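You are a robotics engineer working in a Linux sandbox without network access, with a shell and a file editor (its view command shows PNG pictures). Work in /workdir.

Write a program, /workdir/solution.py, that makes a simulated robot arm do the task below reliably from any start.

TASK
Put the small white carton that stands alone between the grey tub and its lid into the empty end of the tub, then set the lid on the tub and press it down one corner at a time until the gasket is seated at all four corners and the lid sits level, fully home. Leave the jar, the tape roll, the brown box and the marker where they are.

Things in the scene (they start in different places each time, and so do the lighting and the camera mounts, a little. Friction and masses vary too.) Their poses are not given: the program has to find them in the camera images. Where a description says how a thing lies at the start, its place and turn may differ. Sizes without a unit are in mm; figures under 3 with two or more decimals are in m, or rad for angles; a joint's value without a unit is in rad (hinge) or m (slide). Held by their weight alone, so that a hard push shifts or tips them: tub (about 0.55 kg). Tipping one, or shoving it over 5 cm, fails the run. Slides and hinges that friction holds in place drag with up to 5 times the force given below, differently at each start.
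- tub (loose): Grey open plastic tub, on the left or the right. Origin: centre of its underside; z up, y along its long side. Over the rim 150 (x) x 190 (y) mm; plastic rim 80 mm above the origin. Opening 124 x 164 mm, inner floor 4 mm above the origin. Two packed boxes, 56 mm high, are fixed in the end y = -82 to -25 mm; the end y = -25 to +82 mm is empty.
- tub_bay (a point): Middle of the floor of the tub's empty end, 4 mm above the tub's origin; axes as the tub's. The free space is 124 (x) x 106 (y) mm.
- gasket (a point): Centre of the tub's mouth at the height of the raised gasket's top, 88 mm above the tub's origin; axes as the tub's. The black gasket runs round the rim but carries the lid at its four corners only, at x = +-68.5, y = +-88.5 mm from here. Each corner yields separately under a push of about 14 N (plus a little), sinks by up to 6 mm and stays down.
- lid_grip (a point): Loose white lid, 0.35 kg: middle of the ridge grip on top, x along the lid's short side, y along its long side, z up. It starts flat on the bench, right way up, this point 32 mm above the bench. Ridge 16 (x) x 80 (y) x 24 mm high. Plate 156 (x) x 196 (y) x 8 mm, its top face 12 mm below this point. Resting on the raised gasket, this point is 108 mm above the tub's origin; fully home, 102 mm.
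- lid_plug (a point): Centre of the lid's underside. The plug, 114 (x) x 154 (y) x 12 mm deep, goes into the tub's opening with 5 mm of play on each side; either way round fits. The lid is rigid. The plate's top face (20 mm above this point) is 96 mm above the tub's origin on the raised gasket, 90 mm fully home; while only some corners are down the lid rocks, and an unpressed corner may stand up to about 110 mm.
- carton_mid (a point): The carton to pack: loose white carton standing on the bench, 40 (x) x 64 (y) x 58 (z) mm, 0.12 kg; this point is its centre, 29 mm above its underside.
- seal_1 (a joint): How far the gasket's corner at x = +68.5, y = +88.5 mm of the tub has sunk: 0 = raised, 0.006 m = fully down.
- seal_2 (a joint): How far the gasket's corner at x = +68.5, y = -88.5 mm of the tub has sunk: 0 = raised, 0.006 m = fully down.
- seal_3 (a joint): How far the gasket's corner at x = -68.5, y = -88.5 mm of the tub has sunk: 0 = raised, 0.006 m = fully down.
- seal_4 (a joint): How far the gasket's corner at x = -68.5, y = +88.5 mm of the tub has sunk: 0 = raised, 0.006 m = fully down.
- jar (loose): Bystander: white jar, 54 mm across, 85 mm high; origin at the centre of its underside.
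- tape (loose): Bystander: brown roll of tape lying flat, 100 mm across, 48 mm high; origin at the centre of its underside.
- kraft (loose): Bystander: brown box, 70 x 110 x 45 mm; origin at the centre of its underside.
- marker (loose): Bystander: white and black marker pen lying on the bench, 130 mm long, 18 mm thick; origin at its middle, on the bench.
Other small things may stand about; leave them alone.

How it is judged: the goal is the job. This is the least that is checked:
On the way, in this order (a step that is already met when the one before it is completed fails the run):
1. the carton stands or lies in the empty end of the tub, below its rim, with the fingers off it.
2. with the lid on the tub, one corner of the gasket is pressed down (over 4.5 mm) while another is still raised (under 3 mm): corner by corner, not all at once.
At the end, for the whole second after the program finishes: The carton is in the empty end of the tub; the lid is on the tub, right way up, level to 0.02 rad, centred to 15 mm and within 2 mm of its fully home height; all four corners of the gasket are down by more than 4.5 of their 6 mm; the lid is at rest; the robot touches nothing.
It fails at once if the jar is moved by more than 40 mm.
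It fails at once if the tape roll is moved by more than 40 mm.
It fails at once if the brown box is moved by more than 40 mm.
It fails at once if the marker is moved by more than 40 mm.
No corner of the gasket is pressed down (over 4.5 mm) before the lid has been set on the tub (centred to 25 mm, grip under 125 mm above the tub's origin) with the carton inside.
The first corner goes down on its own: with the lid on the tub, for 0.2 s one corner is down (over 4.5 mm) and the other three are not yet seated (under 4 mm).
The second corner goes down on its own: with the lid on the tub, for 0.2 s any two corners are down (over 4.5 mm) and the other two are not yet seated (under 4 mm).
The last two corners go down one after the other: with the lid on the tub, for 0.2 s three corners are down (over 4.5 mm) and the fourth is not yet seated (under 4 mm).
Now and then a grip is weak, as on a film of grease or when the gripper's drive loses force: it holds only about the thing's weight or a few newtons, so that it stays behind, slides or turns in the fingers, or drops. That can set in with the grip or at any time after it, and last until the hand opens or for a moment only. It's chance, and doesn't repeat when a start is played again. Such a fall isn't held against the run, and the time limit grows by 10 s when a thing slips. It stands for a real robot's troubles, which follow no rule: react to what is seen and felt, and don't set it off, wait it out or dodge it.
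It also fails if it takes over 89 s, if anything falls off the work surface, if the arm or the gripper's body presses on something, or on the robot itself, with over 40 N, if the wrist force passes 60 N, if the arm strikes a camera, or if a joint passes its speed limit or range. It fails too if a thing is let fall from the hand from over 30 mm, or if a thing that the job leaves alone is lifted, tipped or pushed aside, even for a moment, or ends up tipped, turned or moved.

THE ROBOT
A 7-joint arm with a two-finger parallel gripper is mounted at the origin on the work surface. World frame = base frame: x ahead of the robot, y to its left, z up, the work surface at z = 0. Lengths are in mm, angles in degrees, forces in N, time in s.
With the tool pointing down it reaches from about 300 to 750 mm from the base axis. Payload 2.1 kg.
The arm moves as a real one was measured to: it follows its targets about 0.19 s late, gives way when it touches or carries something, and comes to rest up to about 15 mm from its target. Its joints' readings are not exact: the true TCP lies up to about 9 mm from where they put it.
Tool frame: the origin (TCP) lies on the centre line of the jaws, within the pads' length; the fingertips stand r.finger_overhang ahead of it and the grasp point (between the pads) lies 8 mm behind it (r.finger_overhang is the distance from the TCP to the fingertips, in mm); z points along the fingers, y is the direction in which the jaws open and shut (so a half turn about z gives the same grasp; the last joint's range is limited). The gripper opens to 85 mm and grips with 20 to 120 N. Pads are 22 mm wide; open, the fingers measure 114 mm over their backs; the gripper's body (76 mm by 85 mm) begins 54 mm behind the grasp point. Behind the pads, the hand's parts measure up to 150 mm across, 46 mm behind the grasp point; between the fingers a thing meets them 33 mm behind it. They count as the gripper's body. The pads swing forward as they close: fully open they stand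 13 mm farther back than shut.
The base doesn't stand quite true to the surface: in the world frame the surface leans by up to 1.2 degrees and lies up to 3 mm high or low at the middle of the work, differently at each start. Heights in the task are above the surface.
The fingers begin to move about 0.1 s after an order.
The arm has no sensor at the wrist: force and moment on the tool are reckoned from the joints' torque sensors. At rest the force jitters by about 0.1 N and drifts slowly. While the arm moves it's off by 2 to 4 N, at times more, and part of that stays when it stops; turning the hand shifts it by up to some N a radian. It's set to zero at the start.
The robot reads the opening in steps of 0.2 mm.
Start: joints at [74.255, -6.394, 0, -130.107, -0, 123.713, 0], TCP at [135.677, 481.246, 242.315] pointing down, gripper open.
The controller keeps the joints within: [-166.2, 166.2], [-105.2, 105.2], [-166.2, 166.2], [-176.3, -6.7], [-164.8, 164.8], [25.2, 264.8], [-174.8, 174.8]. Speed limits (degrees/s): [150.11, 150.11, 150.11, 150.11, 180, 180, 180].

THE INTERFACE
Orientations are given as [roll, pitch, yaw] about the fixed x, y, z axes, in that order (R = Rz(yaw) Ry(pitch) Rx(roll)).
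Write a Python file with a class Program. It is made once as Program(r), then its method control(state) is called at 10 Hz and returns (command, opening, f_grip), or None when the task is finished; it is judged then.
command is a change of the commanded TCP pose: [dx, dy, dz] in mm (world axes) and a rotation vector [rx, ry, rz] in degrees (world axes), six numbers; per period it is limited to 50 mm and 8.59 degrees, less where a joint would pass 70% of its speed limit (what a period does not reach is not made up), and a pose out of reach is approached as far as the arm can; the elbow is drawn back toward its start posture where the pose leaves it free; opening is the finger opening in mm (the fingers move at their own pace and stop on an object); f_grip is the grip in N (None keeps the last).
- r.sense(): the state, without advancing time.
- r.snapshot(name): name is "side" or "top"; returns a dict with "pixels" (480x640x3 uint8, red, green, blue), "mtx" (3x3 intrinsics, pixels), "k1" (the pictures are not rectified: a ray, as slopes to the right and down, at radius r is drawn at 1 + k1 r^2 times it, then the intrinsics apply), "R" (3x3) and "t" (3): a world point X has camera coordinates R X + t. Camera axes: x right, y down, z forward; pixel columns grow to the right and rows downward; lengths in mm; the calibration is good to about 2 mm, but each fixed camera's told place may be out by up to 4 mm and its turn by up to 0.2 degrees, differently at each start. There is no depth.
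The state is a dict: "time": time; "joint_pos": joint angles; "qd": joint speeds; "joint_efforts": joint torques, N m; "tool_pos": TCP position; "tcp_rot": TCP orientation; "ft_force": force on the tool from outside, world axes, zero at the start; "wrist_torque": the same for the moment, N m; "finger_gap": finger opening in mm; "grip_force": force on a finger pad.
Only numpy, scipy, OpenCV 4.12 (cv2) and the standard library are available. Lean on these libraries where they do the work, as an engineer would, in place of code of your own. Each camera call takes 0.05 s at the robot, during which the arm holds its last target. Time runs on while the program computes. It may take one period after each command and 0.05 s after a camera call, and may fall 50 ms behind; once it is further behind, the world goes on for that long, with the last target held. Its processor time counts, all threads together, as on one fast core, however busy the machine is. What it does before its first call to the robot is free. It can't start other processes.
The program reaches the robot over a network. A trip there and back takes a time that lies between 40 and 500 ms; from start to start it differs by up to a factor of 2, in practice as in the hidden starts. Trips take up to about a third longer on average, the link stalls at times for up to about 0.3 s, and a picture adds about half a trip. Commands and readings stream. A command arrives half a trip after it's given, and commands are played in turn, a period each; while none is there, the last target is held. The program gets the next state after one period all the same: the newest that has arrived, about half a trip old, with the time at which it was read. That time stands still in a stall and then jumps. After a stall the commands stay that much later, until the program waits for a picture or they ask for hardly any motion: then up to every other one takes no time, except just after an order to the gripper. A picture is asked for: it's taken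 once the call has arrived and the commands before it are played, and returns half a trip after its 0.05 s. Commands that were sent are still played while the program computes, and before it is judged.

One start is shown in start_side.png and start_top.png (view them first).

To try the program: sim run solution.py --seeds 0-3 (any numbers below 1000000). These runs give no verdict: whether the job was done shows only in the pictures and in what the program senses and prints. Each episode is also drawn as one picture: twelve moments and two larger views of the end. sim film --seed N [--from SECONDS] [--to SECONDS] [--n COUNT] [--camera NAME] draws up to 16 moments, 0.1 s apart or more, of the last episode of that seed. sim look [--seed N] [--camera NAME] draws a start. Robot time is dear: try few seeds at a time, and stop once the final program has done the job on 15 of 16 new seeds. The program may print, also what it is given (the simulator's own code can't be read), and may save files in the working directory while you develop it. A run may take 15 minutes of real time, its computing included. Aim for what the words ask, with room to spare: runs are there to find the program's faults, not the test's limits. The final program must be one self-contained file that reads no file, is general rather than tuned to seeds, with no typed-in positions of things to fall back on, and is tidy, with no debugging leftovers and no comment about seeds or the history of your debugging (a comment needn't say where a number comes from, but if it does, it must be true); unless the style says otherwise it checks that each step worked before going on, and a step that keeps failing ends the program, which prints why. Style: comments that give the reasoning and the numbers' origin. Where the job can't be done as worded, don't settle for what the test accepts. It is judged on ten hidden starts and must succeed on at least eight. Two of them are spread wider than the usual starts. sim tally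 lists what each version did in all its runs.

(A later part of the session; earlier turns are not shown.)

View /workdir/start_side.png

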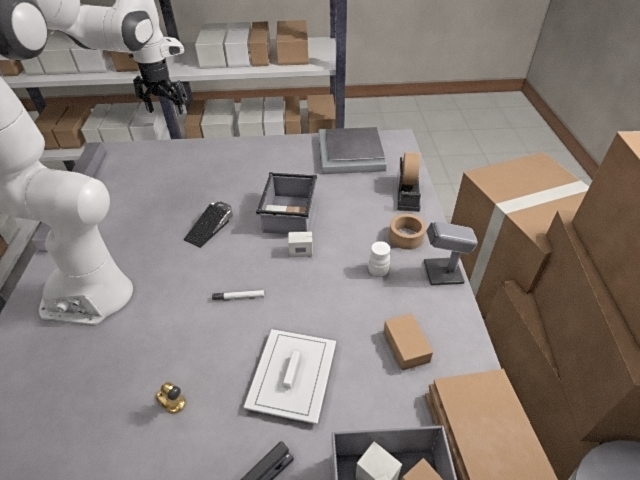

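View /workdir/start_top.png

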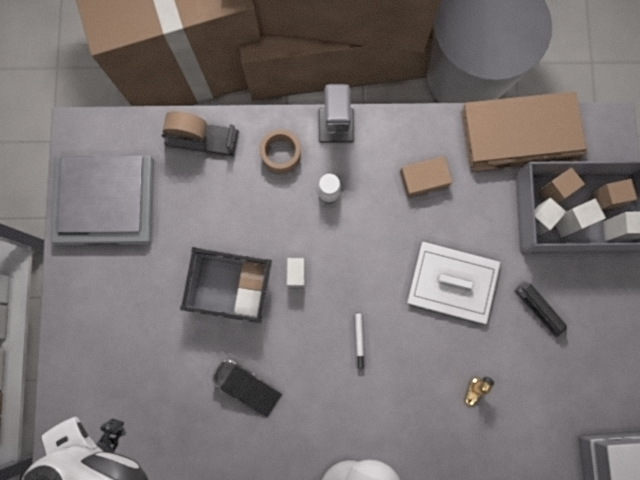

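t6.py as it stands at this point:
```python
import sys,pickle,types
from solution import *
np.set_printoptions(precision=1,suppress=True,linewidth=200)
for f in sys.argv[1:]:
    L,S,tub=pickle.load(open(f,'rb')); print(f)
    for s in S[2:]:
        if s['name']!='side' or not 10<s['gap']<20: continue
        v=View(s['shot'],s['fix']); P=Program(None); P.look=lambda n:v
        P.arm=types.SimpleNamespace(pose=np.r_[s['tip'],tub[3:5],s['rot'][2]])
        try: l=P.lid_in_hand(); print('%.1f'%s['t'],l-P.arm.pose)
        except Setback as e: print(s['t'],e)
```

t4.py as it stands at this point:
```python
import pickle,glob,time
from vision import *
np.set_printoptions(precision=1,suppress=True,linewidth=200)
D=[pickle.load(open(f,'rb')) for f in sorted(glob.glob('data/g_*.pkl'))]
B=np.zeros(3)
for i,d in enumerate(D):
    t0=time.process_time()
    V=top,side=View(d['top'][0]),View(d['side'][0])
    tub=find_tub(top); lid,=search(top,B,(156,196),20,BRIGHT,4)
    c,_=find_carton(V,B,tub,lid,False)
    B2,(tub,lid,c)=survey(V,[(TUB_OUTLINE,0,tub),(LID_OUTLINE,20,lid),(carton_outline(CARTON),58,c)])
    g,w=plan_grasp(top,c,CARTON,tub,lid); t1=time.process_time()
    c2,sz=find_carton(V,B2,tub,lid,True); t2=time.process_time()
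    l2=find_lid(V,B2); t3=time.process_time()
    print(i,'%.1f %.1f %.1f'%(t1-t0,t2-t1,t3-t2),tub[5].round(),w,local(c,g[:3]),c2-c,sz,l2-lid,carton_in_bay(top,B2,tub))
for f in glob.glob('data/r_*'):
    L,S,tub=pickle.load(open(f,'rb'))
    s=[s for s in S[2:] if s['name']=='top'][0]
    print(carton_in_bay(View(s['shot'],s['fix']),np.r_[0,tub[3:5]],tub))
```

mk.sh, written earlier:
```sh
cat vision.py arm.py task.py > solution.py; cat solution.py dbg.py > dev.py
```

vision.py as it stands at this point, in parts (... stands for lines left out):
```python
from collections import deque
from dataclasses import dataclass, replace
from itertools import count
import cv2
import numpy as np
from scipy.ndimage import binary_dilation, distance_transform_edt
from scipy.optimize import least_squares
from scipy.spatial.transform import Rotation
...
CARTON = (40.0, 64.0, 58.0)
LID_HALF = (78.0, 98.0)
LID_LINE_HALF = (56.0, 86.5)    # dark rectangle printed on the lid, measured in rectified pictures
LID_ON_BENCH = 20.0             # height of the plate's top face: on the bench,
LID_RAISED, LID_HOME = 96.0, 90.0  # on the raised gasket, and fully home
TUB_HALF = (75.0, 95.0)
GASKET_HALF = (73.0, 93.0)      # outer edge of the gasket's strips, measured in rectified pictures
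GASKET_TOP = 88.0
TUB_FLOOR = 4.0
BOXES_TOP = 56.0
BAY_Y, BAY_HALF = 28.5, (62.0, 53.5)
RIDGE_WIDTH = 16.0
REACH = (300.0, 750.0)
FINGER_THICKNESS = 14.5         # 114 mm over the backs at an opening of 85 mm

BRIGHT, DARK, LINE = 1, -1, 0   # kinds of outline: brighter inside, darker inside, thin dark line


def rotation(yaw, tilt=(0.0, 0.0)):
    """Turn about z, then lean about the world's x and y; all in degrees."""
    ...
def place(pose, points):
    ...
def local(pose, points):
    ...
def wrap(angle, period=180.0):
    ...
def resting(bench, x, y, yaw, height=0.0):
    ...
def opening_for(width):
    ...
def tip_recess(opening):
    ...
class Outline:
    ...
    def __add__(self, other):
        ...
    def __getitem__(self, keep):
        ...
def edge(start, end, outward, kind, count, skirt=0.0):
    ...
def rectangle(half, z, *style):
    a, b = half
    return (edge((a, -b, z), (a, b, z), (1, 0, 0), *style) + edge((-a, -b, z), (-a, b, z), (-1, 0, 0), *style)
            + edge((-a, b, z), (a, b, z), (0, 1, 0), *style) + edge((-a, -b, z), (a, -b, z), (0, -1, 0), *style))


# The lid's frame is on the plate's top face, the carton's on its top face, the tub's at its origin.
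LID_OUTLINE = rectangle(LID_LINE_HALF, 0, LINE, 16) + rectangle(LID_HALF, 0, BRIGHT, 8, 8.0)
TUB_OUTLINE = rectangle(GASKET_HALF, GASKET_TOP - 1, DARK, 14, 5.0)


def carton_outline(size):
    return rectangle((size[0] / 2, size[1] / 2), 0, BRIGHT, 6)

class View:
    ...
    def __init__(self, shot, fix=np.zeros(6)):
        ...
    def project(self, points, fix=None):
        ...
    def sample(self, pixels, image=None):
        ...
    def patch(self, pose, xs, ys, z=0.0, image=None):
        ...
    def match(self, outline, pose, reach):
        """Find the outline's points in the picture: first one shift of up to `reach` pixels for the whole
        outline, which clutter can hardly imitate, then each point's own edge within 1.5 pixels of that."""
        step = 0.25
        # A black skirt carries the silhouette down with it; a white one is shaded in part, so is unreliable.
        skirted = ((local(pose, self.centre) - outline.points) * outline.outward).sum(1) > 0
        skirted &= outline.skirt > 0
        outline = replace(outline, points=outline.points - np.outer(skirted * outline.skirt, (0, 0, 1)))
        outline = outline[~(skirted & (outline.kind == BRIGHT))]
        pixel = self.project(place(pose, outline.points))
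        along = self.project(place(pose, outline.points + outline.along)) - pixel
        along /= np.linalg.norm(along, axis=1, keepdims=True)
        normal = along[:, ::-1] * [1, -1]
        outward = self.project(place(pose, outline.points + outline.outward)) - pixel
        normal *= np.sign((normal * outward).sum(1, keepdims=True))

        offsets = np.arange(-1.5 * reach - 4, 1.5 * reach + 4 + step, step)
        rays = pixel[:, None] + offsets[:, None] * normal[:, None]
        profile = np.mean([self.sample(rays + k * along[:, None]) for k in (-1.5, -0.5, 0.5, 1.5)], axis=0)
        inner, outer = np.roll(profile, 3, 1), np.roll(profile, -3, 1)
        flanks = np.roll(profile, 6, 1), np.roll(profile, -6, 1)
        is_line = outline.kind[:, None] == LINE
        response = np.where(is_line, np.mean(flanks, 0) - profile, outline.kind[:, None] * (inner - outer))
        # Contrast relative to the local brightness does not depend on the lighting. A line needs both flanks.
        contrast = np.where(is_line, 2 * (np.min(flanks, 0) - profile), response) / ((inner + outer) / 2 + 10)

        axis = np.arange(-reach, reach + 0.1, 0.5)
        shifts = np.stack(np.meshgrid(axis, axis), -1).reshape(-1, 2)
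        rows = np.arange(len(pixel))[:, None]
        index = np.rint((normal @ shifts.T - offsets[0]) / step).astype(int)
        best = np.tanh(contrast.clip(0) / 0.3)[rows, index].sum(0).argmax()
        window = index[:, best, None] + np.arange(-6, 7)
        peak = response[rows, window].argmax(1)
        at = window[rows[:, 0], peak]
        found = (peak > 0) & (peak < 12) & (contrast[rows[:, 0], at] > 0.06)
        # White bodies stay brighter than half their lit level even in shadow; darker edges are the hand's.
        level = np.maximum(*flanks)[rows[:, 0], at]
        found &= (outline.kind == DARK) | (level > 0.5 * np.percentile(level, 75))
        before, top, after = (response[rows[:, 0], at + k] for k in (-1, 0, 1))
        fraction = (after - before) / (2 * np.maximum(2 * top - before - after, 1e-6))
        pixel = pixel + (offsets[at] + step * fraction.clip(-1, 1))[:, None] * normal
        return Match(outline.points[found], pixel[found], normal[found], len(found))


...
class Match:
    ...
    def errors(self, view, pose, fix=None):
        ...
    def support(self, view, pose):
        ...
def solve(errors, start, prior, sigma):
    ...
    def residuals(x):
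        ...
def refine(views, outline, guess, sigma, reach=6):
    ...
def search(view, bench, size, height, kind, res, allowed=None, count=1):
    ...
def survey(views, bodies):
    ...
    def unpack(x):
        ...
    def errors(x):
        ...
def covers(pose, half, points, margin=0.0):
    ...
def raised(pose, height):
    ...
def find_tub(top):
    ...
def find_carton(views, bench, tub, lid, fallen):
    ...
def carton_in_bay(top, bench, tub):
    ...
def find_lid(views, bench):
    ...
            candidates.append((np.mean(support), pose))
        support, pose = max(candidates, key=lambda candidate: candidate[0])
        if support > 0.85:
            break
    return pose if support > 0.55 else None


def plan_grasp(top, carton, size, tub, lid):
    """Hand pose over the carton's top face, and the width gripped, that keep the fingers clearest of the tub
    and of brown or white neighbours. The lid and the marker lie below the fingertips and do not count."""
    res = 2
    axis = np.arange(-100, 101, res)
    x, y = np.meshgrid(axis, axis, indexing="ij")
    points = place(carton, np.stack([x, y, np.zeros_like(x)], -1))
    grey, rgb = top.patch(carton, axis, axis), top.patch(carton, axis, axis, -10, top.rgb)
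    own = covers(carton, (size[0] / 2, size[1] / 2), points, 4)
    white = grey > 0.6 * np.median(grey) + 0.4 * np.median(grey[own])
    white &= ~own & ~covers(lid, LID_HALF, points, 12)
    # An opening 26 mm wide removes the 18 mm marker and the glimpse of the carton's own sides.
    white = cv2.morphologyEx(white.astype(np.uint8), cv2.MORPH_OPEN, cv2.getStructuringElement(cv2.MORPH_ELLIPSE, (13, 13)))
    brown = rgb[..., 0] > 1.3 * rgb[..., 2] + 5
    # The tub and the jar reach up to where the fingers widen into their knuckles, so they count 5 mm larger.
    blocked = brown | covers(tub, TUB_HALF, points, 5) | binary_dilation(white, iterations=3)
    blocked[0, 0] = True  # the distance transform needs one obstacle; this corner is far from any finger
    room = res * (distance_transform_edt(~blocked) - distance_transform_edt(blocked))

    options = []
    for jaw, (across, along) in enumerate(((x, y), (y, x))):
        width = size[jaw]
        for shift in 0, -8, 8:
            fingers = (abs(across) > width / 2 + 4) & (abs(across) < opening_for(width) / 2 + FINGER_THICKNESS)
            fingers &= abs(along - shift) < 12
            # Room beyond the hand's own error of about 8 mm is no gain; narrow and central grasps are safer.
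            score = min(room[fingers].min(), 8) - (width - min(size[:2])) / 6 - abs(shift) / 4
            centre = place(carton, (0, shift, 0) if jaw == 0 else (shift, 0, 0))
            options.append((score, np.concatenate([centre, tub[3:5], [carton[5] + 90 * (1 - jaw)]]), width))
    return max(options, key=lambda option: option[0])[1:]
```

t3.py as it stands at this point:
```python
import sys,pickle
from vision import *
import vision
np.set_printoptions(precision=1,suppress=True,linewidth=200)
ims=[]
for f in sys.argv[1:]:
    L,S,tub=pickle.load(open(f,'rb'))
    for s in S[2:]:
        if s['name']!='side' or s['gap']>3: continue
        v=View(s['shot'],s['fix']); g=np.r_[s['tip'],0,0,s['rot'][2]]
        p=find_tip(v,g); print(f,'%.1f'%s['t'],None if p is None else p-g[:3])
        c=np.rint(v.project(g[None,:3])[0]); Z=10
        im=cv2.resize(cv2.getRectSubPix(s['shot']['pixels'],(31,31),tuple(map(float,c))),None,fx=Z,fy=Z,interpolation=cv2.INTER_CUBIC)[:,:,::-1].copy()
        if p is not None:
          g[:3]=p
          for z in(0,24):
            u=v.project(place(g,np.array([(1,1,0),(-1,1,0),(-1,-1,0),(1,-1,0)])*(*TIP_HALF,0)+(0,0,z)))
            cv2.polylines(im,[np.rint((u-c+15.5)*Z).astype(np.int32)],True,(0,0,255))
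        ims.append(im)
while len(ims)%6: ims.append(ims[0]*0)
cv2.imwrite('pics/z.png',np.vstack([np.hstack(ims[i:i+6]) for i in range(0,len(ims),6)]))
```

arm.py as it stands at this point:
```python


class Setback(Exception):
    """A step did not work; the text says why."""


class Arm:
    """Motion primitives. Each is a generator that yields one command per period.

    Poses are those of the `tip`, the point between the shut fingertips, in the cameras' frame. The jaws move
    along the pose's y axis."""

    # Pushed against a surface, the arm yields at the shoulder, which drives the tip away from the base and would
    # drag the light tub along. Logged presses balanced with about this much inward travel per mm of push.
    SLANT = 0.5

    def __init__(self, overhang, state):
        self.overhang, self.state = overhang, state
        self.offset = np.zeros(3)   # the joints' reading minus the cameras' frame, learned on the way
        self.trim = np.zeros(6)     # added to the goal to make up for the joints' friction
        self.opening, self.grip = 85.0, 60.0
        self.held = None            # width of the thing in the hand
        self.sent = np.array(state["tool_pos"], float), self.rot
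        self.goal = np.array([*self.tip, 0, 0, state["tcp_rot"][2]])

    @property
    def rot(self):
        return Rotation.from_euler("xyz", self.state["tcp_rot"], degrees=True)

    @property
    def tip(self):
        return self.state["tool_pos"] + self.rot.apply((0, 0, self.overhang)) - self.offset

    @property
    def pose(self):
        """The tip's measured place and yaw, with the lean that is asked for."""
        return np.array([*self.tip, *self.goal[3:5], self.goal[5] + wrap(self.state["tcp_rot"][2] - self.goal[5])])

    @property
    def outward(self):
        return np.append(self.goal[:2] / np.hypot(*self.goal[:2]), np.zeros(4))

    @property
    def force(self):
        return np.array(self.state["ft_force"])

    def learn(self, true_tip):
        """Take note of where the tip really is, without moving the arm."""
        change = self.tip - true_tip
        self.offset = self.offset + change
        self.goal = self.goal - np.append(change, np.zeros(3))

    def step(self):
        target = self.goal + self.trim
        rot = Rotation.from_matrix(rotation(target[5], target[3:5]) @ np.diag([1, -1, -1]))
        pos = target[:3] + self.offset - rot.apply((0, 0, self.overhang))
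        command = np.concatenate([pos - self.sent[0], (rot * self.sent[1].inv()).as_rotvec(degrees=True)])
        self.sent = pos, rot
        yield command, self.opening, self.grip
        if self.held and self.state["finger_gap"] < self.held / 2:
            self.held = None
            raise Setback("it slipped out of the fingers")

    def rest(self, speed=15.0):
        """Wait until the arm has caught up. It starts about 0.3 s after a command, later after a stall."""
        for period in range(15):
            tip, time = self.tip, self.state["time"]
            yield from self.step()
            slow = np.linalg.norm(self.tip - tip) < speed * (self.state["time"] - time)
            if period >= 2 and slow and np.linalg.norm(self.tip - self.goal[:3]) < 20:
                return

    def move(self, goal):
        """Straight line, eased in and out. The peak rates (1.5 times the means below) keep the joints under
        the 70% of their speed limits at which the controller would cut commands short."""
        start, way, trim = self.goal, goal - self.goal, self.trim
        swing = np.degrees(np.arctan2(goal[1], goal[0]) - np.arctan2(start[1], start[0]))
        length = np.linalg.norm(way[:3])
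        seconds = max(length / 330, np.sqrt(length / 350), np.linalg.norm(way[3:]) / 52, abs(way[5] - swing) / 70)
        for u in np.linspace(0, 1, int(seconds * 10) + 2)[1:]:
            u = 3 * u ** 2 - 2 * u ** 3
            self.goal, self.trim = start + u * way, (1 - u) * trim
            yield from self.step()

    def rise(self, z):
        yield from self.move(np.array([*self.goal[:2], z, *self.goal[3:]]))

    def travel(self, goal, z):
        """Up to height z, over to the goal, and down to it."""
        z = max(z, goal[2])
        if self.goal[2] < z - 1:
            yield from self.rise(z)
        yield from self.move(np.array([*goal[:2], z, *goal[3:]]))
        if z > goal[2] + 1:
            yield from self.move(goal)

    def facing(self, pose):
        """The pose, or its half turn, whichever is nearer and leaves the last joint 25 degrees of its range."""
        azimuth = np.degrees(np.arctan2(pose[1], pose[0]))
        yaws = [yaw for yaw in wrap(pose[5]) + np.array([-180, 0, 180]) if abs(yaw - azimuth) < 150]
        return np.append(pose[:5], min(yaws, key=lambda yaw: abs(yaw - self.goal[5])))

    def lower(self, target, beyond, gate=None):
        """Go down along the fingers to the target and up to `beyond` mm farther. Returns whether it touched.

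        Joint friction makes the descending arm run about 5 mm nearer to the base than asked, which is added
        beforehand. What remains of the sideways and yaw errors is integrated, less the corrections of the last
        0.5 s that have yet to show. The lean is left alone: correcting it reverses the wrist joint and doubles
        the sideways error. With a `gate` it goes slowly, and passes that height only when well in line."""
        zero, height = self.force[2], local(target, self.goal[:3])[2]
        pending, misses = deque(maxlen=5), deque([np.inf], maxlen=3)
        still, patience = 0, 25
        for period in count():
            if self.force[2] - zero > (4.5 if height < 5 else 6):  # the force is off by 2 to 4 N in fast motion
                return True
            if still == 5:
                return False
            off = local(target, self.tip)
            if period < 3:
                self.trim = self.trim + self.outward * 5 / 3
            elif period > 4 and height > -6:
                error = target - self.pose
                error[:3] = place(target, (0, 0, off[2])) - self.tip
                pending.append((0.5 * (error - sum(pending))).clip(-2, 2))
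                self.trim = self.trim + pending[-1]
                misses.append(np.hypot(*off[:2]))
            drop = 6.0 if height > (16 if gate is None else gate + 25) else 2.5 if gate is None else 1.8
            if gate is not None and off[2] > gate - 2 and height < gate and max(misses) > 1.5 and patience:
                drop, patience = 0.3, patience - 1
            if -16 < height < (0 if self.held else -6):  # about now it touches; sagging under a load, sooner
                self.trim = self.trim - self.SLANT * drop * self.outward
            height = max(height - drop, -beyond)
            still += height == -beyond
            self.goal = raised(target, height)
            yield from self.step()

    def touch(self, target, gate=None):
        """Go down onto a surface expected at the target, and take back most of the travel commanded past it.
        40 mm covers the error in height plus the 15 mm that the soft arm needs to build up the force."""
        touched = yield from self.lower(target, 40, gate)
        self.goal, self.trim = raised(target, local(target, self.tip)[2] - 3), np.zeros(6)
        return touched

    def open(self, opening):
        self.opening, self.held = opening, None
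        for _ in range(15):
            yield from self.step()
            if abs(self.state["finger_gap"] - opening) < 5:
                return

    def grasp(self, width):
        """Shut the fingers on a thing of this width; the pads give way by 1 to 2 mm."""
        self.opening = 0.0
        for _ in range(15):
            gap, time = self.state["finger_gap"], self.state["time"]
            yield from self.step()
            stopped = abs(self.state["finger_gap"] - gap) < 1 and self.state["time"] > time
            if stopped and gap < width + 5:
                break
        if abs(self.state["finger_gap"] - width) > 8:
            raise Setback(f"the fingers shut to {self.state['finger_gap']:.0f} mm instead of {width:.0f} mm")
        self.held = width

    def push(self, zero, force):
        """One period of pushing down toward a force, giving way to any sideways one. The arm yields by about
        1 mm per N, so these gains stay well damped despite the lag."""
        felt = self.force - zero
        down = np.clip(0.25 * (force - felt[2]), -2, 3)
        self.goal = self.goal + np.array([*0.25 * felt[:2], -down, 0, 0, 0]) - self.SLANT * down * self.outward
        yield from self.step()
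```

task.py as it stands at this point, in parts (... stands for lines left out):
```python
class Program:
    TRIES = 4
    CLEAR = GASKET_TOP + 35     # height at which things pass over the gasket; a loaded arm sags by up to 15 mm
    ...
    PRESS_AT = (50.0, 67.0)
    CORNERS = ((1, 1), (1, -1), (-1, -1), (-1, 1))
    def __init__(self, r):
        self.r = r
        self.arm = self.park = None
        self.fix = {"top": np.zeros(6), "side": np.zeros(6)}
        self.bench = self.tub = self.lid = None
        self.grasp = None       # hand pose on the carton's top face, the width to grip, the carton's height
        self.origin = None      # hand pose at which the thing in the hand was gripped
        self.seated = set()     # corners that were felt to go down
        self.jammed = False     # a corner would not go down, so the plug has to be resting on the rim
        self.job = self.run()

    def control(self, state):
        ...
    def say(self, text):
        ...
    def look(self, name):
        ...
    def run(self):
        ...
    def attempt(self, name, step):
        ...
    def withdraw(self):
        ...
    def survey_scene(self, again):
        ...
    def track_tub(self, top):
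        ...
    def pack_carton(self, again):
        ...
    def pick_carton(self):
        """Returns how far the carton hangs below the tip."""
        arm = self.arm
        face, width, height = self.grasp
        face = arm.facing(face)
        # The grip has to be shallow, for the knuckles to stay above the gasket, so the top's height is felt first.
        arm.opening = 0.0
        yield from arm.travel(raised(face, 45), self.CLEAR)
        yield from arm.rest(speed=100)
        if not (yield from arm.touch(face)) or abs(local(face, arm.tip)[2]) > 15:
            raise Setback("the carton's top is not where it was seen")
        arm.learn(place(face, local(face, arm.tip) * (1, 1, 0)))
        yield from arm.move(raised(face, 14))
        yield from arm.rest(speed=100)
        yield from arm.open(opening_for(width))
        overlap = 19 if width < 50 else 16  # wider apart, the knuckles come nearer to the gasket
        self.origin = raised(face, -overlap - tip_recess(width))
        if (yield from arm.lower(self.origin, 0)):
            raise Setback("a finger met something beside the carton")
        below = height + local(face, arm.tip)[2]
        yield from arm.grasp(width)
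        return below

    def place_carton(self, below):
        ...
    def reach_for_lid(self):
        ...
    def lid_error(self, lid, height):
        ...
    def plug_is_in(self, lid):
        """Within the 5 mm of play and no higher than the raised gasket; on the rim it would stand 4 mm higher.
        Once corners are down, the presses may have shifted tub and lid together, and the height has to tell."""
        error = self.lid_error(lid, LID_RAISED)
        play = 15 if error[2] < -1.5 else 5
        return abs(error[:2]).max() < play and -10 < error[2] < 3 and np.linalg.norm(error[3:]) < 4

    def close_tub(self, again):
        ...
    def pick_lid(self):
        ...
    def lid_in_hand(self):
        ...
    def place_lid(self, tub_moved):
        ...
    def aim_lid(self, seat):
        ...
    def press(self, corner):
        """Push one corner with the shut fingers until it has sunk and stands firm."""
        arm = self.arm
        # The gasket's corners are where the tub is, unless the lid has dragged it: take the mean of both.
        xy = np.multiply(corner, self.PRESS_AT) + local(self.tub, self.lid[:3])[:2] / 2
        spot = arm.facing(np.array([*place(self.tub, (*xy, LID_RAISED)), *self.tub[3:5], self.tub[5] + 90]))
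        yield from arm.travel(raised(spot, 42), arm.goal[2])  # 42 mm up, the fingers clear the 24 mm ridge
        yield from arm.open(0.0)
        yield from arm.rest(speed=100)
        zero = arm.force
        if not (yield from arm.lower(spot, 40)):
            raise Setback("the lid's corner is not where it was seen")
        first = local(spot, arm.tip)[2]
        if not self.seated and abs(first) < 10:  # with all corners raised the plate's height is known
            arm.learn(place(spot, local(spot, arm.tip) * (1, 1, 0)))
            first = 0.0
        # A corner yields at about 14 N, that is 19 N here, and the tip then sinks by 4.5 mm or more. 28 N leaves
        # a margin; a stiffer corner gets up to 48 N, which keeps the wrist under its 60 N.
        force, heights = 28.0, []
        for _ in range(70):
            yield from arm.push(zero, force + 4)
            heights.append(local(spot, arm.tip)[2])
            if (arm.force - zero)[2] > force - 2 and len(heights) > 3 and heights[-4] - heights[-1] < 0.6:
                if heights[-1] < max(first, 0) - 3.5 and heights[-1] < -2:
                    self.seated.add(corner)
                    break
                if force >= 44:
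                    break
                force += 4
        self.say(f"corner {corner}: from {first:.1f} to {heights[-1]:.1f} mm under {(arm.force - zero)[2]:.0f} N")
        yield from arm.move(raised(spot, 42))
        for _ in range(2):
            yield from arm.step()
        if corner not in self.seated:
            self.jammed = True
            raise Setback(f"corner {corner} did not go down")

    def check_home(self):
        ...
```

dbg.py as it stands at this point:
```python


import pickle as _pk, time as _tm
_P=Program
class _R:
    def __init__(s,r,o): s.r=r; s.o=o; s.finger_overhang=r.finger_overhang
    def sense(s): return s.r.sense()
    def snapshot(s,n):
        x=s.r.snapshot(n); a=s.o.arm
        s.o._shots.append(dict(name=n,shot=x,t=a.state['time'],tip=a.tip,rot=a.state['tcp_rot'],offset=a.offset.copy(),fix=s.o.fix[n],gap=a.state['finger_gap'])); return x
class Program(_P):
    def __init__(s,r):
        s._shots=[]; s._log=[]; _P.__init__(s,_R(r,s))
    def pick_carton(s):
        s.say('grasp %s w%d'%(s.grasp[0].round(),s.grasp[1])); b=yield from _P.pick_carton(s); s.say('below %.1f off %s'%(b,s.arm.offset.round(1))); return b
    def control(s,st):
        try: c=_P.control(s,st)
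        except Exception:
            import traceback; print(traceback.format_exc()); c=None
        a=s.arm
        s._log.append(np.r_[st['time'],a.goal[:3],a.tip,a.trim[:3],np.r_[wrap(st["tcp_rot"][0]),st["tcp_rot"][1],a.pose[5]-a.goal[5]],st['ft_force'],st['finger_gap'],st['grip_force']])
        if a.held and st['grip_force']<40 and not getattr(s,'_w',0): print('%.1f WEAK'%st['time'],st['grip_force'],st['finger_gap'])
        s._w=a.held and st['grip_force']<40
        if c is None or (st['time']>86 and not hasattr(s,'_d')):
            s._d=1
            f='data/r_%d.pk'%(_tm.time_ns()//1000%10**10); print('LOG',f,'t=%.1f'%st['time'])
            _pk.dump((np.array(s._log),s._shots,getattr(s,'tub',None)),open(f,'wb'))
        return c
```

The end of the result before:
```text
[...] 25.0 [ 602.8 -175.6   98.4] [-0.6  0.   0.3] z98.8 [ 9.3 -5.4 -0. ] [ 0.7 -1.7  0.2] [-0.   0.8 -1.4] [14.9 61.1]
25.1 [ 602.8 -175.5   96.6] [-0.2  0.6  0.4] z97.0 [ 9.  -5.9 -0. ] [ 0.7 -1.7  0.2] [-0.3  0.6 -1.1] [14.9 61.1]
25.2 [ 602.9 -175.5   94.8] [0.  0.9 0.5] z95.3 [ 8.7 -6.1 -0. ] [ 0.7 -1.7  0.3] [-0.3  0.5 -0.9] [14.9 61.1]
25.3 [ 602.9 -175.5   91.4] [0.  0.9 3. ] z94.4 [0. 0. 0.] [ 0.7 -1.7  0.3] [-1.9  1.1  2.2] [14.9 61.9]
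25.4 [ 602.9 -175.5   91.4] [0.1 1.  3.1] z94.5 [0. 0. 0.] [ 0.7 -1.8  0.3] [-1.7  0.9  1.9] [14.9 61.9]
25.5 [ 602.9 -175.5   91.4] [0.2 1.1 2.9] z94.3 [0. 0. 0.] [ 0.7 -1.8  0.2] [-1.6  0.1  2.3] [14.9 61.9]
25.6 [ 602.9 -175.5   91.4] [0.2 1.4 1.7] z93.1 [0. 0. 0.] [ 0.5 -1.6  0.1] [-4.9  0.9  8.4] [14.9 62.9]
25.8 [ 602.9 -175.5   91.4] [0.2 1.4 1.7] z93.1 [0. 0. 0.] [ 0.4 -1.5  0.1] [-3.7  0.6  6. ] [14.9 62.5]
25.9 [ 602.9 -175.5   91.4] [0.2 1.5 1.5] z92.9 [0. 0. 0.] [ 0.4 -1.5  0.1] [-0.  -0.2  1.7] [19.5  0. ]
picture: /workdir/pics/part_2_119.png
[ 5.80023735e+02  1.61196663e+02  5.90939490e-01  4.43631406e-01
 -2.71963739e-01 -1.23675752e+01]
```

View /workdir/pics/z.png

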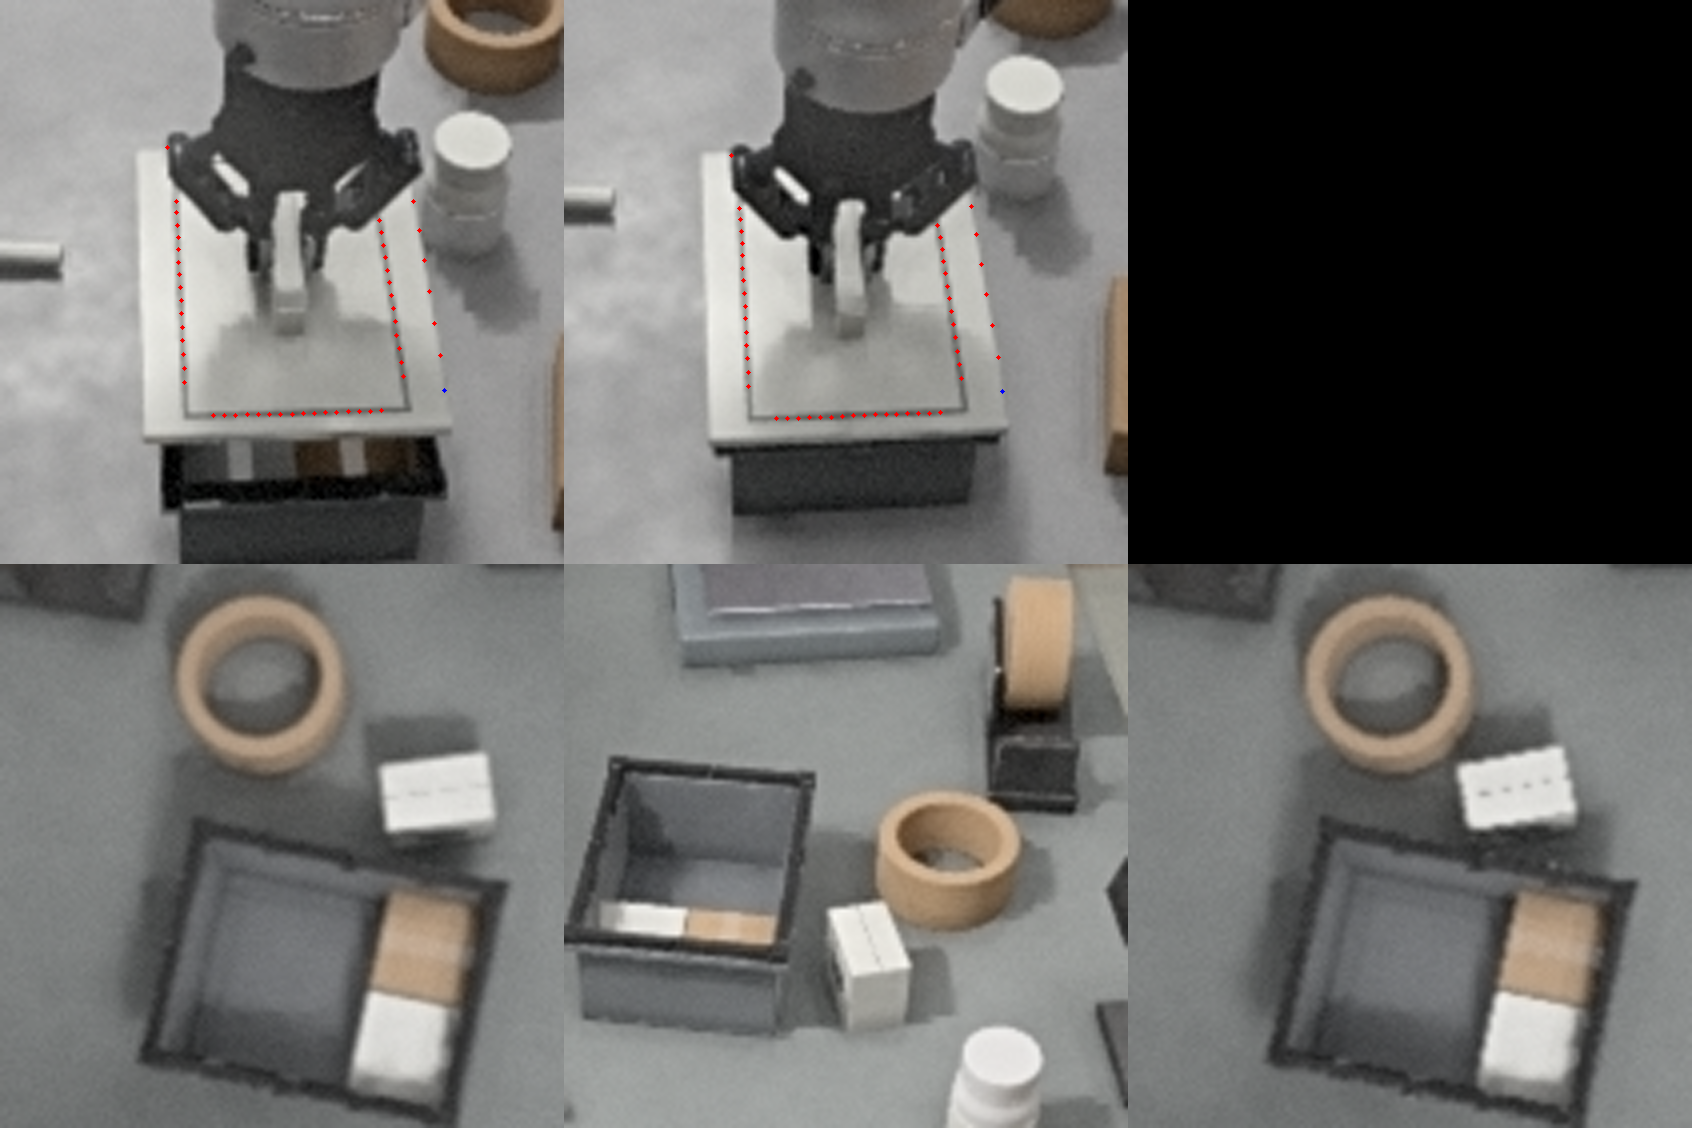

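```bash
cd /workdir; python3 - <<'E'
s=open('vision.py').read()
s=s.replace('''def plan_grasp(''','''def find_tip(view, guess):
    """Place of the shut, dark fingertips at the guess's height, or None. Their silhouette is a convex hull."""
    corners = np.concatenate([np.array(TIP_SHAPE) * (x, y, 1) for x in (1, -1) for y in (1, -1)])
    hull = corners[cv2.convexHull(view.project(place(guess, corners)).astype(np.float32), returnPoints=False)[:, 0]]
    centre, top = corners.mean(0), corners[:, 2].max()
    sides = [edge(a, b, (a + b) / 2 - centre, DARK, int(np.linalg.norm(a - b) / 4) + 1)
             for a, b in zip(hull, np.roll(hull, 1, 0)) if min(a[2], b[2]) < top]
    outline = sum(sides[1:], sides[0])
    pose, (support,) = refine([view], outline, guess, (10, 10, 0.01, 0.01, 0.01, 0.01), 6)
    return (pose[:3],support,hull)


def plan_grasp(''').replace("FINGER_THICKNESS =","TIP_SHAPE = ((11, 6.5, 0), (7.5, 12.5, 4), (11, 6.5, 26), (7.5, 13.5, 26))\nFINGER_THICKNESS =")
open('vision.py','w').write(s)
s=open('t3.py').read()
a=s.index("        p=find_tip"); b=s.index("        ims.append")
s=s[:a]+'''        p,su,hull=find_tip(v,g); e=p-g[:3]-s['offset']*(1,1,0); print(f,'%.1f'%s['t'],g,e,'%.2f'%su,'deg %.2f'%np.degrees(np.cross(g[:3],e)[2]/(g[:2]@g[:2])),'rad %.1f'%(e[:2]@g[:2]/np.hypot(*g[:2])))
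        c=np.rint(v.project(g[None,:3])[0]); Z=10
        im=cv2.resize(cv2.getRectSubPix(s['shot']['pixels'],(31,31),tuple(map(float,c))),None,fx=Z,fy=Z,interpolation=cv2.INTER_CUBIC)[:,:,::-1].copy()
        g[:3]=p
        cv2.polylines(im,[np.rint((v.project(place(g,hull))-c+15.5)*Z).astype(np.int32)],True,(0,0,255))
'''+s[b:]
s=s.replace("g=np.r_[s['tip'],0,0,s['rot'][2]]","g=np.r_[s['tip'],0,0,s['rot'][2]]; g[2]-=4.3*(s['t']>20 and 'r_8' in f)")
open('t3.py','w').write(s)
E
python3 t3.py data/r_8196417563.pk data/r_8188989732.pk data/r_8191545786.pk
```

View /workdir/pics/z.png

```text
data/r_8196417563.pk 6.9 [584.4 105.2  61.3   0.    0.   91.8] [-2.2 13.   0. ] 0.96 deg 1.27 rad 0.1
data/r_8196417563.pk 50.1 [560.9 353.2  96.6   0.    0.   73. ] [-4.9 14.7  0. ] 0.96 deg 1.30 rad 3.7
data/r_8196417563.pk 59.4 [518.5 213.   95.    0.    0.   73.1] [-4.6 16.1  0. ] 0.81 deg 1.70 rad 1.9
data/r_8196417563.pk 67.8 [416.7 248.8  91.9   0.    0.   73.2] [-5.4 12.2  0. ] 1.00 deg 1.56 rad 1.7
data/r_8196417563.pk 76.8 [455.2 386.2  94.4   0.    0.   73.1] [-6.9 15.9  0. ] 1.00 deg 1.59 rad 5.0
data/r_8196417563.pk 79.4 [408.    4.9 248.3   0.    0.   71.9] [-4.9 10.9  0. ] 1.00 deg 1.54 rad -4.8
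data/r_8188989732.pk 5.5 [577.9 -97.9  56.7   0.    0.   81.4] [-0.5 13.7  0. ] 0.96 deg 1.32 rad -2.7
data/r_8188989732.pk 42.6 [ 514.3 -207.3   96.8    0.     0.   105. ] [-0.4 13.   0. ] 1.00 deg 1.23 rad -5.2
data/r_8188989732.pk 51.7 [ 548.4 -347.8   90.1    0.     0.   105.3] [ 6.8 -0.5  0. ] 0.50 deg 0.28 rad 6.0
data/r_8188989732.pk 60.6 [ 442.5 -378.9   91.7    0.     0.   105.9] [ 1.5 11.4 -0. ] 1.00 deg 0.95 rad -6.3
data/r_8188989732.pk 70.2 [ 410.6 -237.3   90.3    0.     0.   105.3] [-0.7 11.1  0. ] 0.95 deg 1.12 rad -6.1
data/r_8188989732.pk 72.3 [408.6  -2.7 249.7   0.    0.  105.2] [-3.9 13.1  0. ] 1.00 deg 1.84 rad -4.0
data/r_8191545786.pk 7.0 [537.9   9.7  57.3   0.    0.  121.2] [ 3.7 13.8  0. ] 0.92 deg 1.46 rad 3.9
data/r_8191545786.pk 44.9 [641.5 228.4 100.9   0.    0.   75.2] [ 0.6 18.7  0. ] 0.96 deg 1.47 rad 6.9
data/r_8191545786.pk 53.9 [607.6  88.8  89.5   0.    0.   75.6] [ 2.1 17.8  0. ] 1.00 deg 1.62 rad 4.6
data/r_8191545786.pk 62.2 [504.4 112.8  88.2   0.    0.   75.2] [ 0.5 14.8  0. ] 1.00 deg 1.59 rad 3.7
data/r_8191545786.pk 70.6 [535.2 256.2  99.    0.    0.   75.4] [-0.5 15.6  0. ] 1.00 deg 1.38 rad 6.3
data/r_8191545786.pk 73.0 [406.6   5.  250.    0.    0.   74. ] [-1.4 13.7  0. ] 0.96 deg 1.93 rad -1.3
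```

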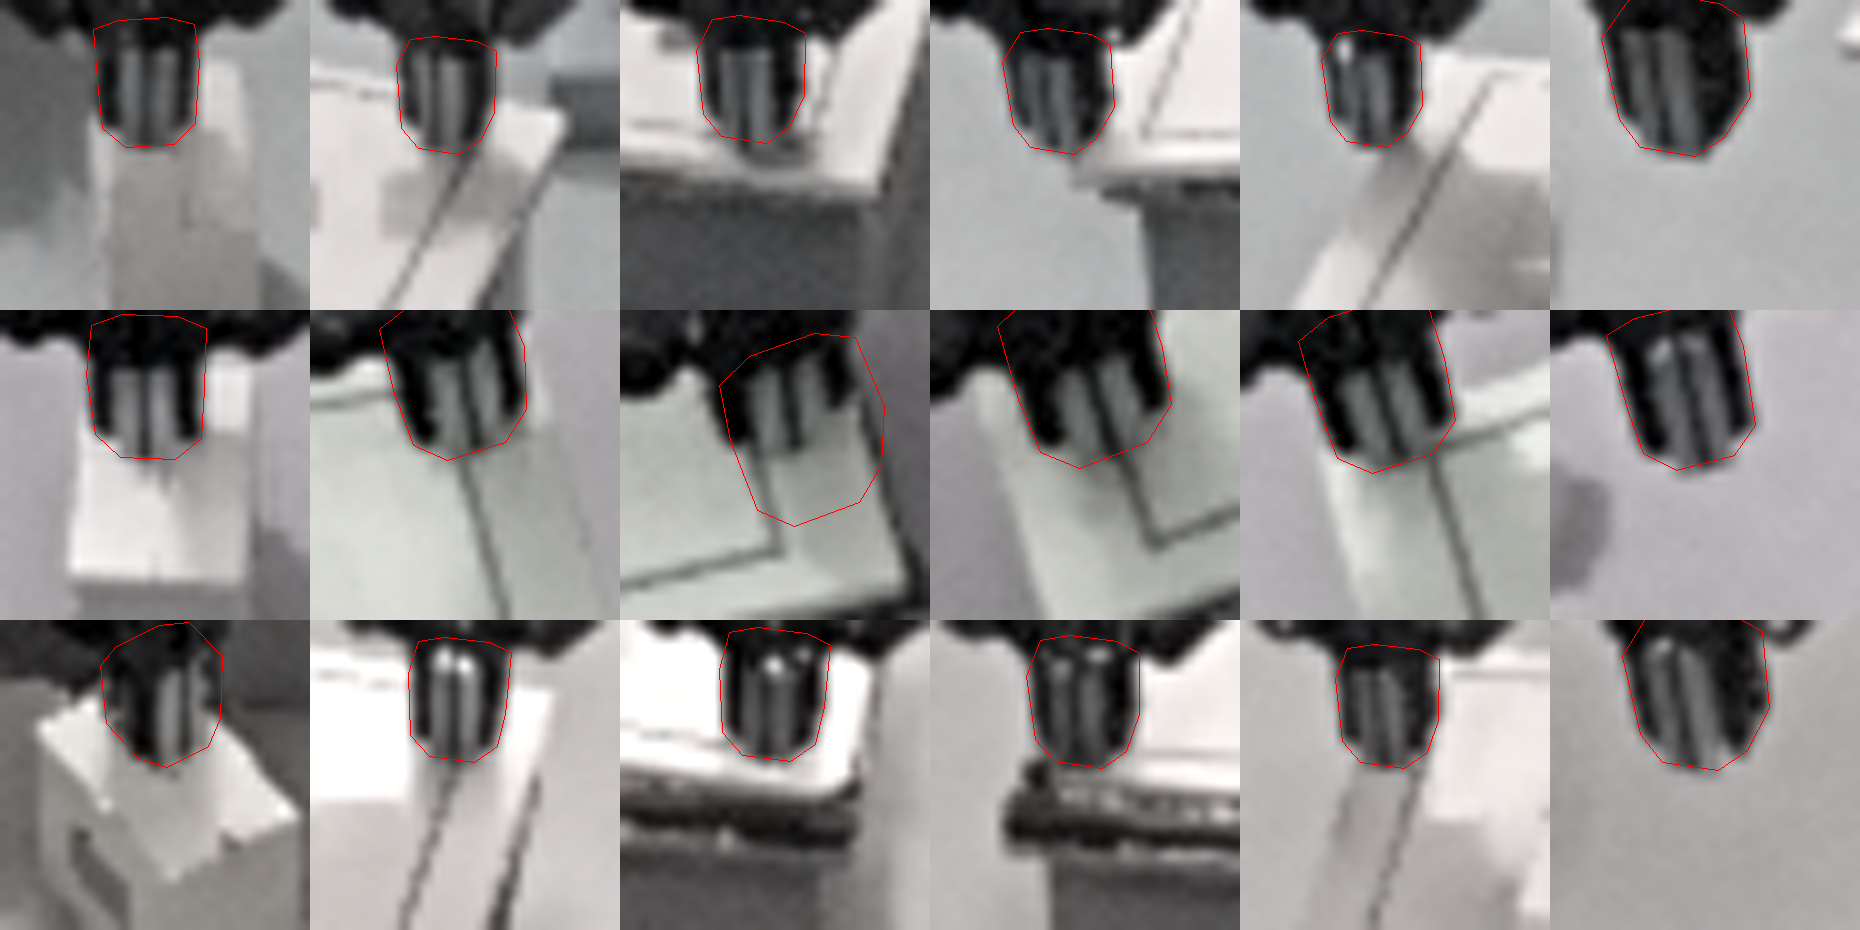

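```bash
cd /workdir; python3 - <<'E'
s=open('vision.py').read()
s=s.replace("    return (pose[:3],support,hull)\n","    return pose[:3] if support > 0.8 else None\n")
s=s.replace("TIP_SHAPE = ((11, 6.5, 0), (7.5, 12.5, 4), (11, 6.5, 26), (7.5, 13.5, 26))","""# Corners of one quarter of the shut fingertips as the side camera sees them, fitted to pictures.
TIP_SHAPE = ((11, 6.5, 3), (7.5, 12.5, 7), (11, 6.5, 28), (7.5, 13.5, 28))""")
a=s.index("        # A black skirt"); b=s.index("        pixel = self.project(place(pose, outline.points))")
s=s[:a]+'''        skirted = ((local(pose, self.centre) - outline.points) * outline.outward).sum(1) > 0
        outline = replace(outline, points=outline.points - np.outer(skirted * outline.skirt, (0, 0, 1)))
'''+s[b:]
s=s.replace("level = np.maximum(*flanks)[rows[:, 0], at]","level = np.where(is_line, np.minimum(*flanks), flanks[0])[rows[:, 0], at]")
s=s.replace("rectangle(LID_HALF, 0, BRIGHT, 8, 8.0)","rectangle(LID_HALF, 0, BRIGHT, 8, 7.0)")
open('vision.py','w').write(s)

s=open('arm.py').read()
s=s.replace("        self.offset = np.zeros(3)   # the joints' reading minus the cameras' frame, learned on the way\n","""        # The true tip minus the joints' reading: away from the base (mm), about it (rad) and up (mm). The turn
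        # starts at the 0.8 degrees by which the cameras were seen to put this arm to the left of its reading.
        self.offset = np.array([0, np.radians(0.8), 0])
""")
s=s.replace('''        return self.state["tool_pos"] + self.rot.apply((0, 0, self.overhang)) - self.offset
''','''        read = self.state["tool_pos"] + self.rot.apply((0, 0, self.overhang))
        return read + self.offset_axes(read) @ self.offset

    @staticmethod
    def offset_axes(point):
        x, y = point[:2]
        return np.array([[x / np.hypot(x, y), -y, 0], [y / np.hypot(x, y), x, 0], [0, 0, 1]])
''')
s=s.replace('''        change = self.tip - true_tip
        self.offset = self.offset + change
        self.goal = self.goal - np.append(change, np.zeros(3))''','''        change = true_tip - self.tip
        self.offset = self.offset + np.linalg.solve(self.offset_axes(true_tip), change)
        self.goal = self.goal + np.append(change, np.zeros(3))''')
s=s.replace("pos = target[:3] + self.offset - rot","pos = target[:3] - self.offset_axes(target) @ self.offset - rot")
open('arm.py','w').write(s)

s=open('task.py').read()
s=s.replace('''        yield from arm.move(raised(face, 14))
''','''        # With its height known, one camera tells where the tip is, and so the arm's error against the cameras.
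        yield from arm.rest()
        tip = find_tip(self.look("side"), arm.pose)
        if tip is not None and np.linalg.norm(tip - arm.tip) < 12:
            arm.learn(tip)
        yield from arm.move(raised(face, 14))
''')
s=s.replace("        if (yield from arm.lower(self.origin, 0)):","        if (yield from arm.lower(self.origin, 0)) or local(self.origin, arm.tip)[2] > 6:")
s=s.replace("play = 15 if error[2] < -1.5 else 5","play = 15 if self.pressed and error[2] < -1.5 else 5")
s=s.replace("        self.jammed = False     #","        self.pressed = False    # whether any corner has been pushed on\n        self.jammed = False     #")
s=s.replace("        force, heights = 28.0, []\n","        force, heights, self.pressed = 28.0, [], True\n")
open('task.py','w').write(s)
s=open('dbg.py').read()
s=s.replace("s.arm.offset.round(1)","(s.arm.offset*(1,57.3,1)).round(2)")
s=s.replace("    def control(s,st):","""    def pick_lid(s):
        yield from _P.pick_lid(s)
        yield from s.arm.rest()
        v=s.look('side'); p,su=refine([v],LID_OUTLINE,s.lid,(15,15,.01,.01,.01,4),6); j=rotation(p[5])[:,0]
        s.say('lid centred: jaw %s err %.1f moved %s'%(j.round(2),j@(p[:3]-s.arm.tip),(p-s.lid).round(1)))
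    def control(s,st):""")
open('dbg.py','w').write(s)
E
sh mk.sh; python3 t6.py data/r_9843600974.pk data/r_9531029646.pk data/r_9503535052.pk data/r_8191545786.pk; python3 t4.py 2>&1 | cut -c1-140; sim run dev.py --seeds 119,4,3
```

```text
data/r_9843600974.pk
22.5 [  2.2   7.2  -5.8   1.4   0.7 -90.4]
25.6 [  1.2   4.7  -5.2  -0.6  -0.  -90.5]
data/r_9531029646.pk
22.1 [  2.3   5.2  -0.9   0.5   0.7 -90.1]
25.5 [ -1.    3.8  -0.8  -0.3   0.3 -90.1]
29.4 [ -0.8   3.5  -0.9  -1.6  -0.2 -90.1]
30.7 [  0.7   4.5  -8.5   1.4   1.1 -89.8]
34.3 [  0.3  -0.3  -0.8  -0.9   1.  -89.5]
data/r_9503535052.pk
22.2 [ -7.4  -1.5  -0.1  -0.1   1.3 -90. ]
25.7 [ -1.5   4.7  -5.4  -0.4   1.1 -90.3]
data/r_8191545786.pk
32.0 [ -6.3  -6.2 -18.7   0.7   0.8 -89.5]
35.1 [ -6.2  -4.  -20.7   0.8   1.4 -89.2]
0 0.8 1.6 0.2 15.0 40.0 [0. 0. 0.] [ 0.   0.3 -0.6  0.4 -1.1  0.1] (40.0, 64.0, 58.0) [-0.  -0.   0.2 -0.4 -0.1  0. ] False
1 0.8 1.6 0.2 -17.0 40.0 [0. 0. 0.] [-0.1 -0.3  0.8  0.4 -0.7 -0. ] (40.0, 64.0, 58.0) [ 0.   0.  -0.2  0.1  0.1  0. ] False
2 0.7 1.6 0.2 3.0 40.0 [0. 0. 0.] [ 0.1  0.3 -0.7  0.1  0.3  0.1] (40.0, 64.0, 58.0) [-0.  -0.   0.2 -0.6 -0.4 -0.1] False
3 0.7 1.6 0.2 -8.0 40.0 [0. 0. 0.] [ 0.   0.3 -0.6  0.4 -0.6 -0.2] (40.0, 64.0, 58.0) [-0.  -0.   0.2 -0.5 -0.6 -0.1] False
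4 0.7 1.6 0.2 -14.0 40.0 [0. 0. 0.] [-0.  -0.1  0.3  1.7 -0.6  0.2] (40.0, 64.0, 58.0) [ 0.   0.  -0.1 -0.1 -0.  -0. ] False
5 0.7 1.5 0.2 -14.0 40.0 [0. 0. 0.] [ 0.  -0.  -0.   1.5 -0.   0. ] (40.0, 64.0, 58.0) [ 0.  -0.   0.2 -0.4  0.2  0. ] False
6 0.7 1.8 0.2 -10.0 40.0 [0. 0. 0.] [-0.  -0.1  0.4  0.1  0.2  0.1] (40.0, 64.0, 58.0) [-0.  -0.   0.3 -0.5  0.3 -0. ] False
7 0.7 1.4 0.2 -4.0 40.0 [0. 0. 0.] [ 0.1  0.2 -0.5  0.4 -0.4  0. ] (40.0, 64.0, 58.0) [-0.  -0.   0.1 -0.1  0.   0. ] False
8 0.9 1.8 0.2 10.0 40.0 [0. 0. 0.] [-0.  -0.   0.   1.2 -0.8 -0.2] (40.0, 64.0, 58.0) [ 0. -0.  0.  0.  0. -0.] False
9 0.9 1.8 0.2 10.0 40.0 [0. 0. 0.] [-0.1  0.2 -0.3 -0.2  0.6 -0.1] (40.0, 64.0, 58.0) [-0.  -0.   0.3 -0.7 -0.3 -0. ] False
10 0.9 1.7 0.2 -12.0 40.0 [0. 0. 0.] [-0.1  0.2 -0.6 -0.4 -1.3 -0.4] (40.0, 64.0, 58.0) [ 0.  -0.   0.1 -0.2  0.3  0. ] False
11 0.8 1.7 0.2 -11.0 40.0 [0. 0. 0.] [-0.1 -0.2  0.7  0.1 -0.1 -0. ] (40.0, 64.0, 58.0) [ 0.  -0.   0.1 -0.7 -0.1  0. ] False
12 0.9 1.8 0.2 -16.0 40.0 [0. 0. 0.] [-0.1  0.2 -0.7  0.5 -1.2 -0.3] (40.0, 64.0, 58.0) [-0.   0.   0.1 -0.1 -0.2 -0. ] False
13 1.0 1.7 0.2 -8.0 40.0 [0. 0. 0.] [ 0.1  0.5 -1.  -0.1  0.4  0. ] (40.0, 64.0, 58.0) [-0.  -0.1  0.3 -0.5 -0.1 -0. ] False
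14 0.8 1.5 0.2 12.0 40.0 [0. 0. 0.] [-0.  -0.   0.   0.3 -0.2 -0. ] (40.0, 64.0, 58.0) [-0.  -0.1  0.4 -0.7  0.5 -0. ] False
15 0.8 1.5 0.2 -16.0 40.0 [0. 0. 0.] [ 0.   0.  -0.   0.6  0.3  0.1] (40.0, 64.0, 58.0) [ 0.   0.  -0.1 -0.   0.2  0. ] False
16 0.7 1.6 0.2 -5.0 40.0 [0. 0. 0.] [-0.1  0.4 -0.7  0.1 -0.5 -0. ] (40.0, 64.0, 58.0) [ 0.  -0.  -0.1  0.   0.2  0. ] False
17 0.7 1.5 0.2 -5.0 40.0 [0. 0. 0.] [-0.   0.  -0.   0.5 -0.5  0. ] (40.0, 64.0, 58.0) [-0.  -0.   0.2 -0.5 -0.1  0. ] False
18 0.7 1.5 0.2 -14.0 40.0 [0. 0. 0.] [-0.1  0.2 -0.4 -0.2 -1.6 -0.5] (40.0, 64.0, 58.0) [-0.  -0.1  0.3 -0.7  0.1  0. ] False
19 0.8 1.6 0.2 -15.0 40.0 [0. 0. 0.] [-0.  -0.1  0.2  0.3 -0.2  0.1] (40.0, 64.0, 58.0) [-0.1 -0.1  0.3 -0.8  0.  -0.1] False
True
True
True
True
True
False
True
True
True
True
True
True
seed 119: ran (51.28 s, 0.44 s of it while the program computed)
  peaks (forces smoothed over 0.04 s; joint_speed as a share of its limit): {'wrist_N': 29.35, 'joint_speed': 0.35}
  printed:
      0.8 s: grasp [692.  97.  59.   0.  -0.   7.] w64
      9.0 s: below 36.3 off [0.06 1.27 1.18]
    9.2 WEAK 19.64994102716446 63.54899999999999
     17.4 s: the carton is in the tub
     20.3 s: lid centred: jaw [ 0.33 -0.94 -0.  ] err -1.1 moved [ 3.5 -1.  -0.  -0.  -0.  -0.2]
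     23.1 s: in hand [ -0.1   1.5  -0.    0.2   1.2 -90.1]
     26.5 s: lid set down, off by [ 3.7  2.7  0.1  0.2  0.2 -0.3]
     31.8 s: corner (1, 1): from 0.0 to -5.0 mm under 27 N
     36.9 s: corner (1, -1): from 0.3 to -5.5 mm under 27 N
     41.6 s: corner (-1, -1): from -0.3 to -5.5 mm under 27 N
     46.5 s: corner (-1, 1): from -0.6 to -6.4 mm under 26 N
     49.9 s: lid off its home by [ 5.1  0.8  1.1 -0.   0.2 -1.7]
     49.9 s: done
    LOG data/r_177828916.pk t=49.5
seed 4: ran (50.05 s, 0.54 s of it while the program computed)
  peaks (forces smoothed over 0.04 s; joint_speed as a share of its limit): {'wrist_N': 29.94, 'joint_speed': 0.65}
  printed:
      0.9 s: grasp [644.  14.  58.  -0.   0. 150.] w40
      8.9 s: below 37.1 off [-3.59  0.88 -1.87]
     17.2 s: the carton is in the tub
     20.1 s: lid centred: jaw [ 0.09 -1.   -0.  ] err 2.2 moved [ 3.4 -2.2 -0.  -0.   0.  -0.3]
     22.8 s: in hand [ -1.4   1.6  -0.1   1.3   0.2 -90.1]
     25.8 s: lid set down, off by [ 2.9 -0.6  0.4 -0.2  0.5  0.2]
     31.0 s: corner (1, 1): from 0.0 to -5.0 mm under 27 N
     35.8 s: corner (1, -1): from 0.3 to -5.5 mm under 26 N
     40.5 s: corner (-1, -1): from 0.2 to -5.0 mm under 28 N
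     45.4 s: corner (-1, 1): from -0.2 to -6.1 mm under 27 N
     48.7 s: lid off its home by [ 5.8 -1.2  1.2 -0.1  0.5 -0.6]
     48.7 s: done
    LOG data/r_167853138.pk t=48.3
seed 3: ran (52.77 s, 0.47 s of it while the program computed)
  peaks (forces smoothed over 0.04 s; joint_speed as a share of its limit): {'wrist_N': 29.48, 'joint_speed': 0.31}
  printed:
      0.7 s: grasp [520. -54.  55.   0.  -1. 169.] w40
      8.6 s: below 38.1 off [-1.37  0.8   2.2 ]
     17.0 s: the carton is in the tub
     19.9 s: lid centred: jaw [0.32 0.95 0.  ] err -2.8 moved [ 1.9 -1.4 -0.  -0.  -0.  -0.4]
     22.9 s: in hand [ -0.9   6.2  -5.3  -1.1   0.2 -90.4]
     26.5 s: lid set down, off by [ 2.5 -4.  -0.9 -0.2  0.3 -0. ]
     31.7 s: corner (1, 1): from 0.0 to -4.9 mm under 28 N
     36.5 s: corner (1, -1): from -0.3 to -6.1 mm under 26 N
     41.4 s: corner (-1, -1): from -1.0 to -6.5 mm under 26 N
     46.2 s: corner (-1, 1): from -1.0 to -6.8 mm under 27 N
     51.4 s: lid off its home by [ 3.5 -4.3  1.  -0.3  0.1 -0.5]
     51.4 s: done
    LOG data/r_171015416.pk t=51.1
seed 3 drawn, picture: /workdir/pics/film_39_3.png
seed 4 drawn, picture: /workdir/pics/film_39_4.png
seed 119 drawn, picture: /workdir/pics/film_39_119.png
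3 run
```

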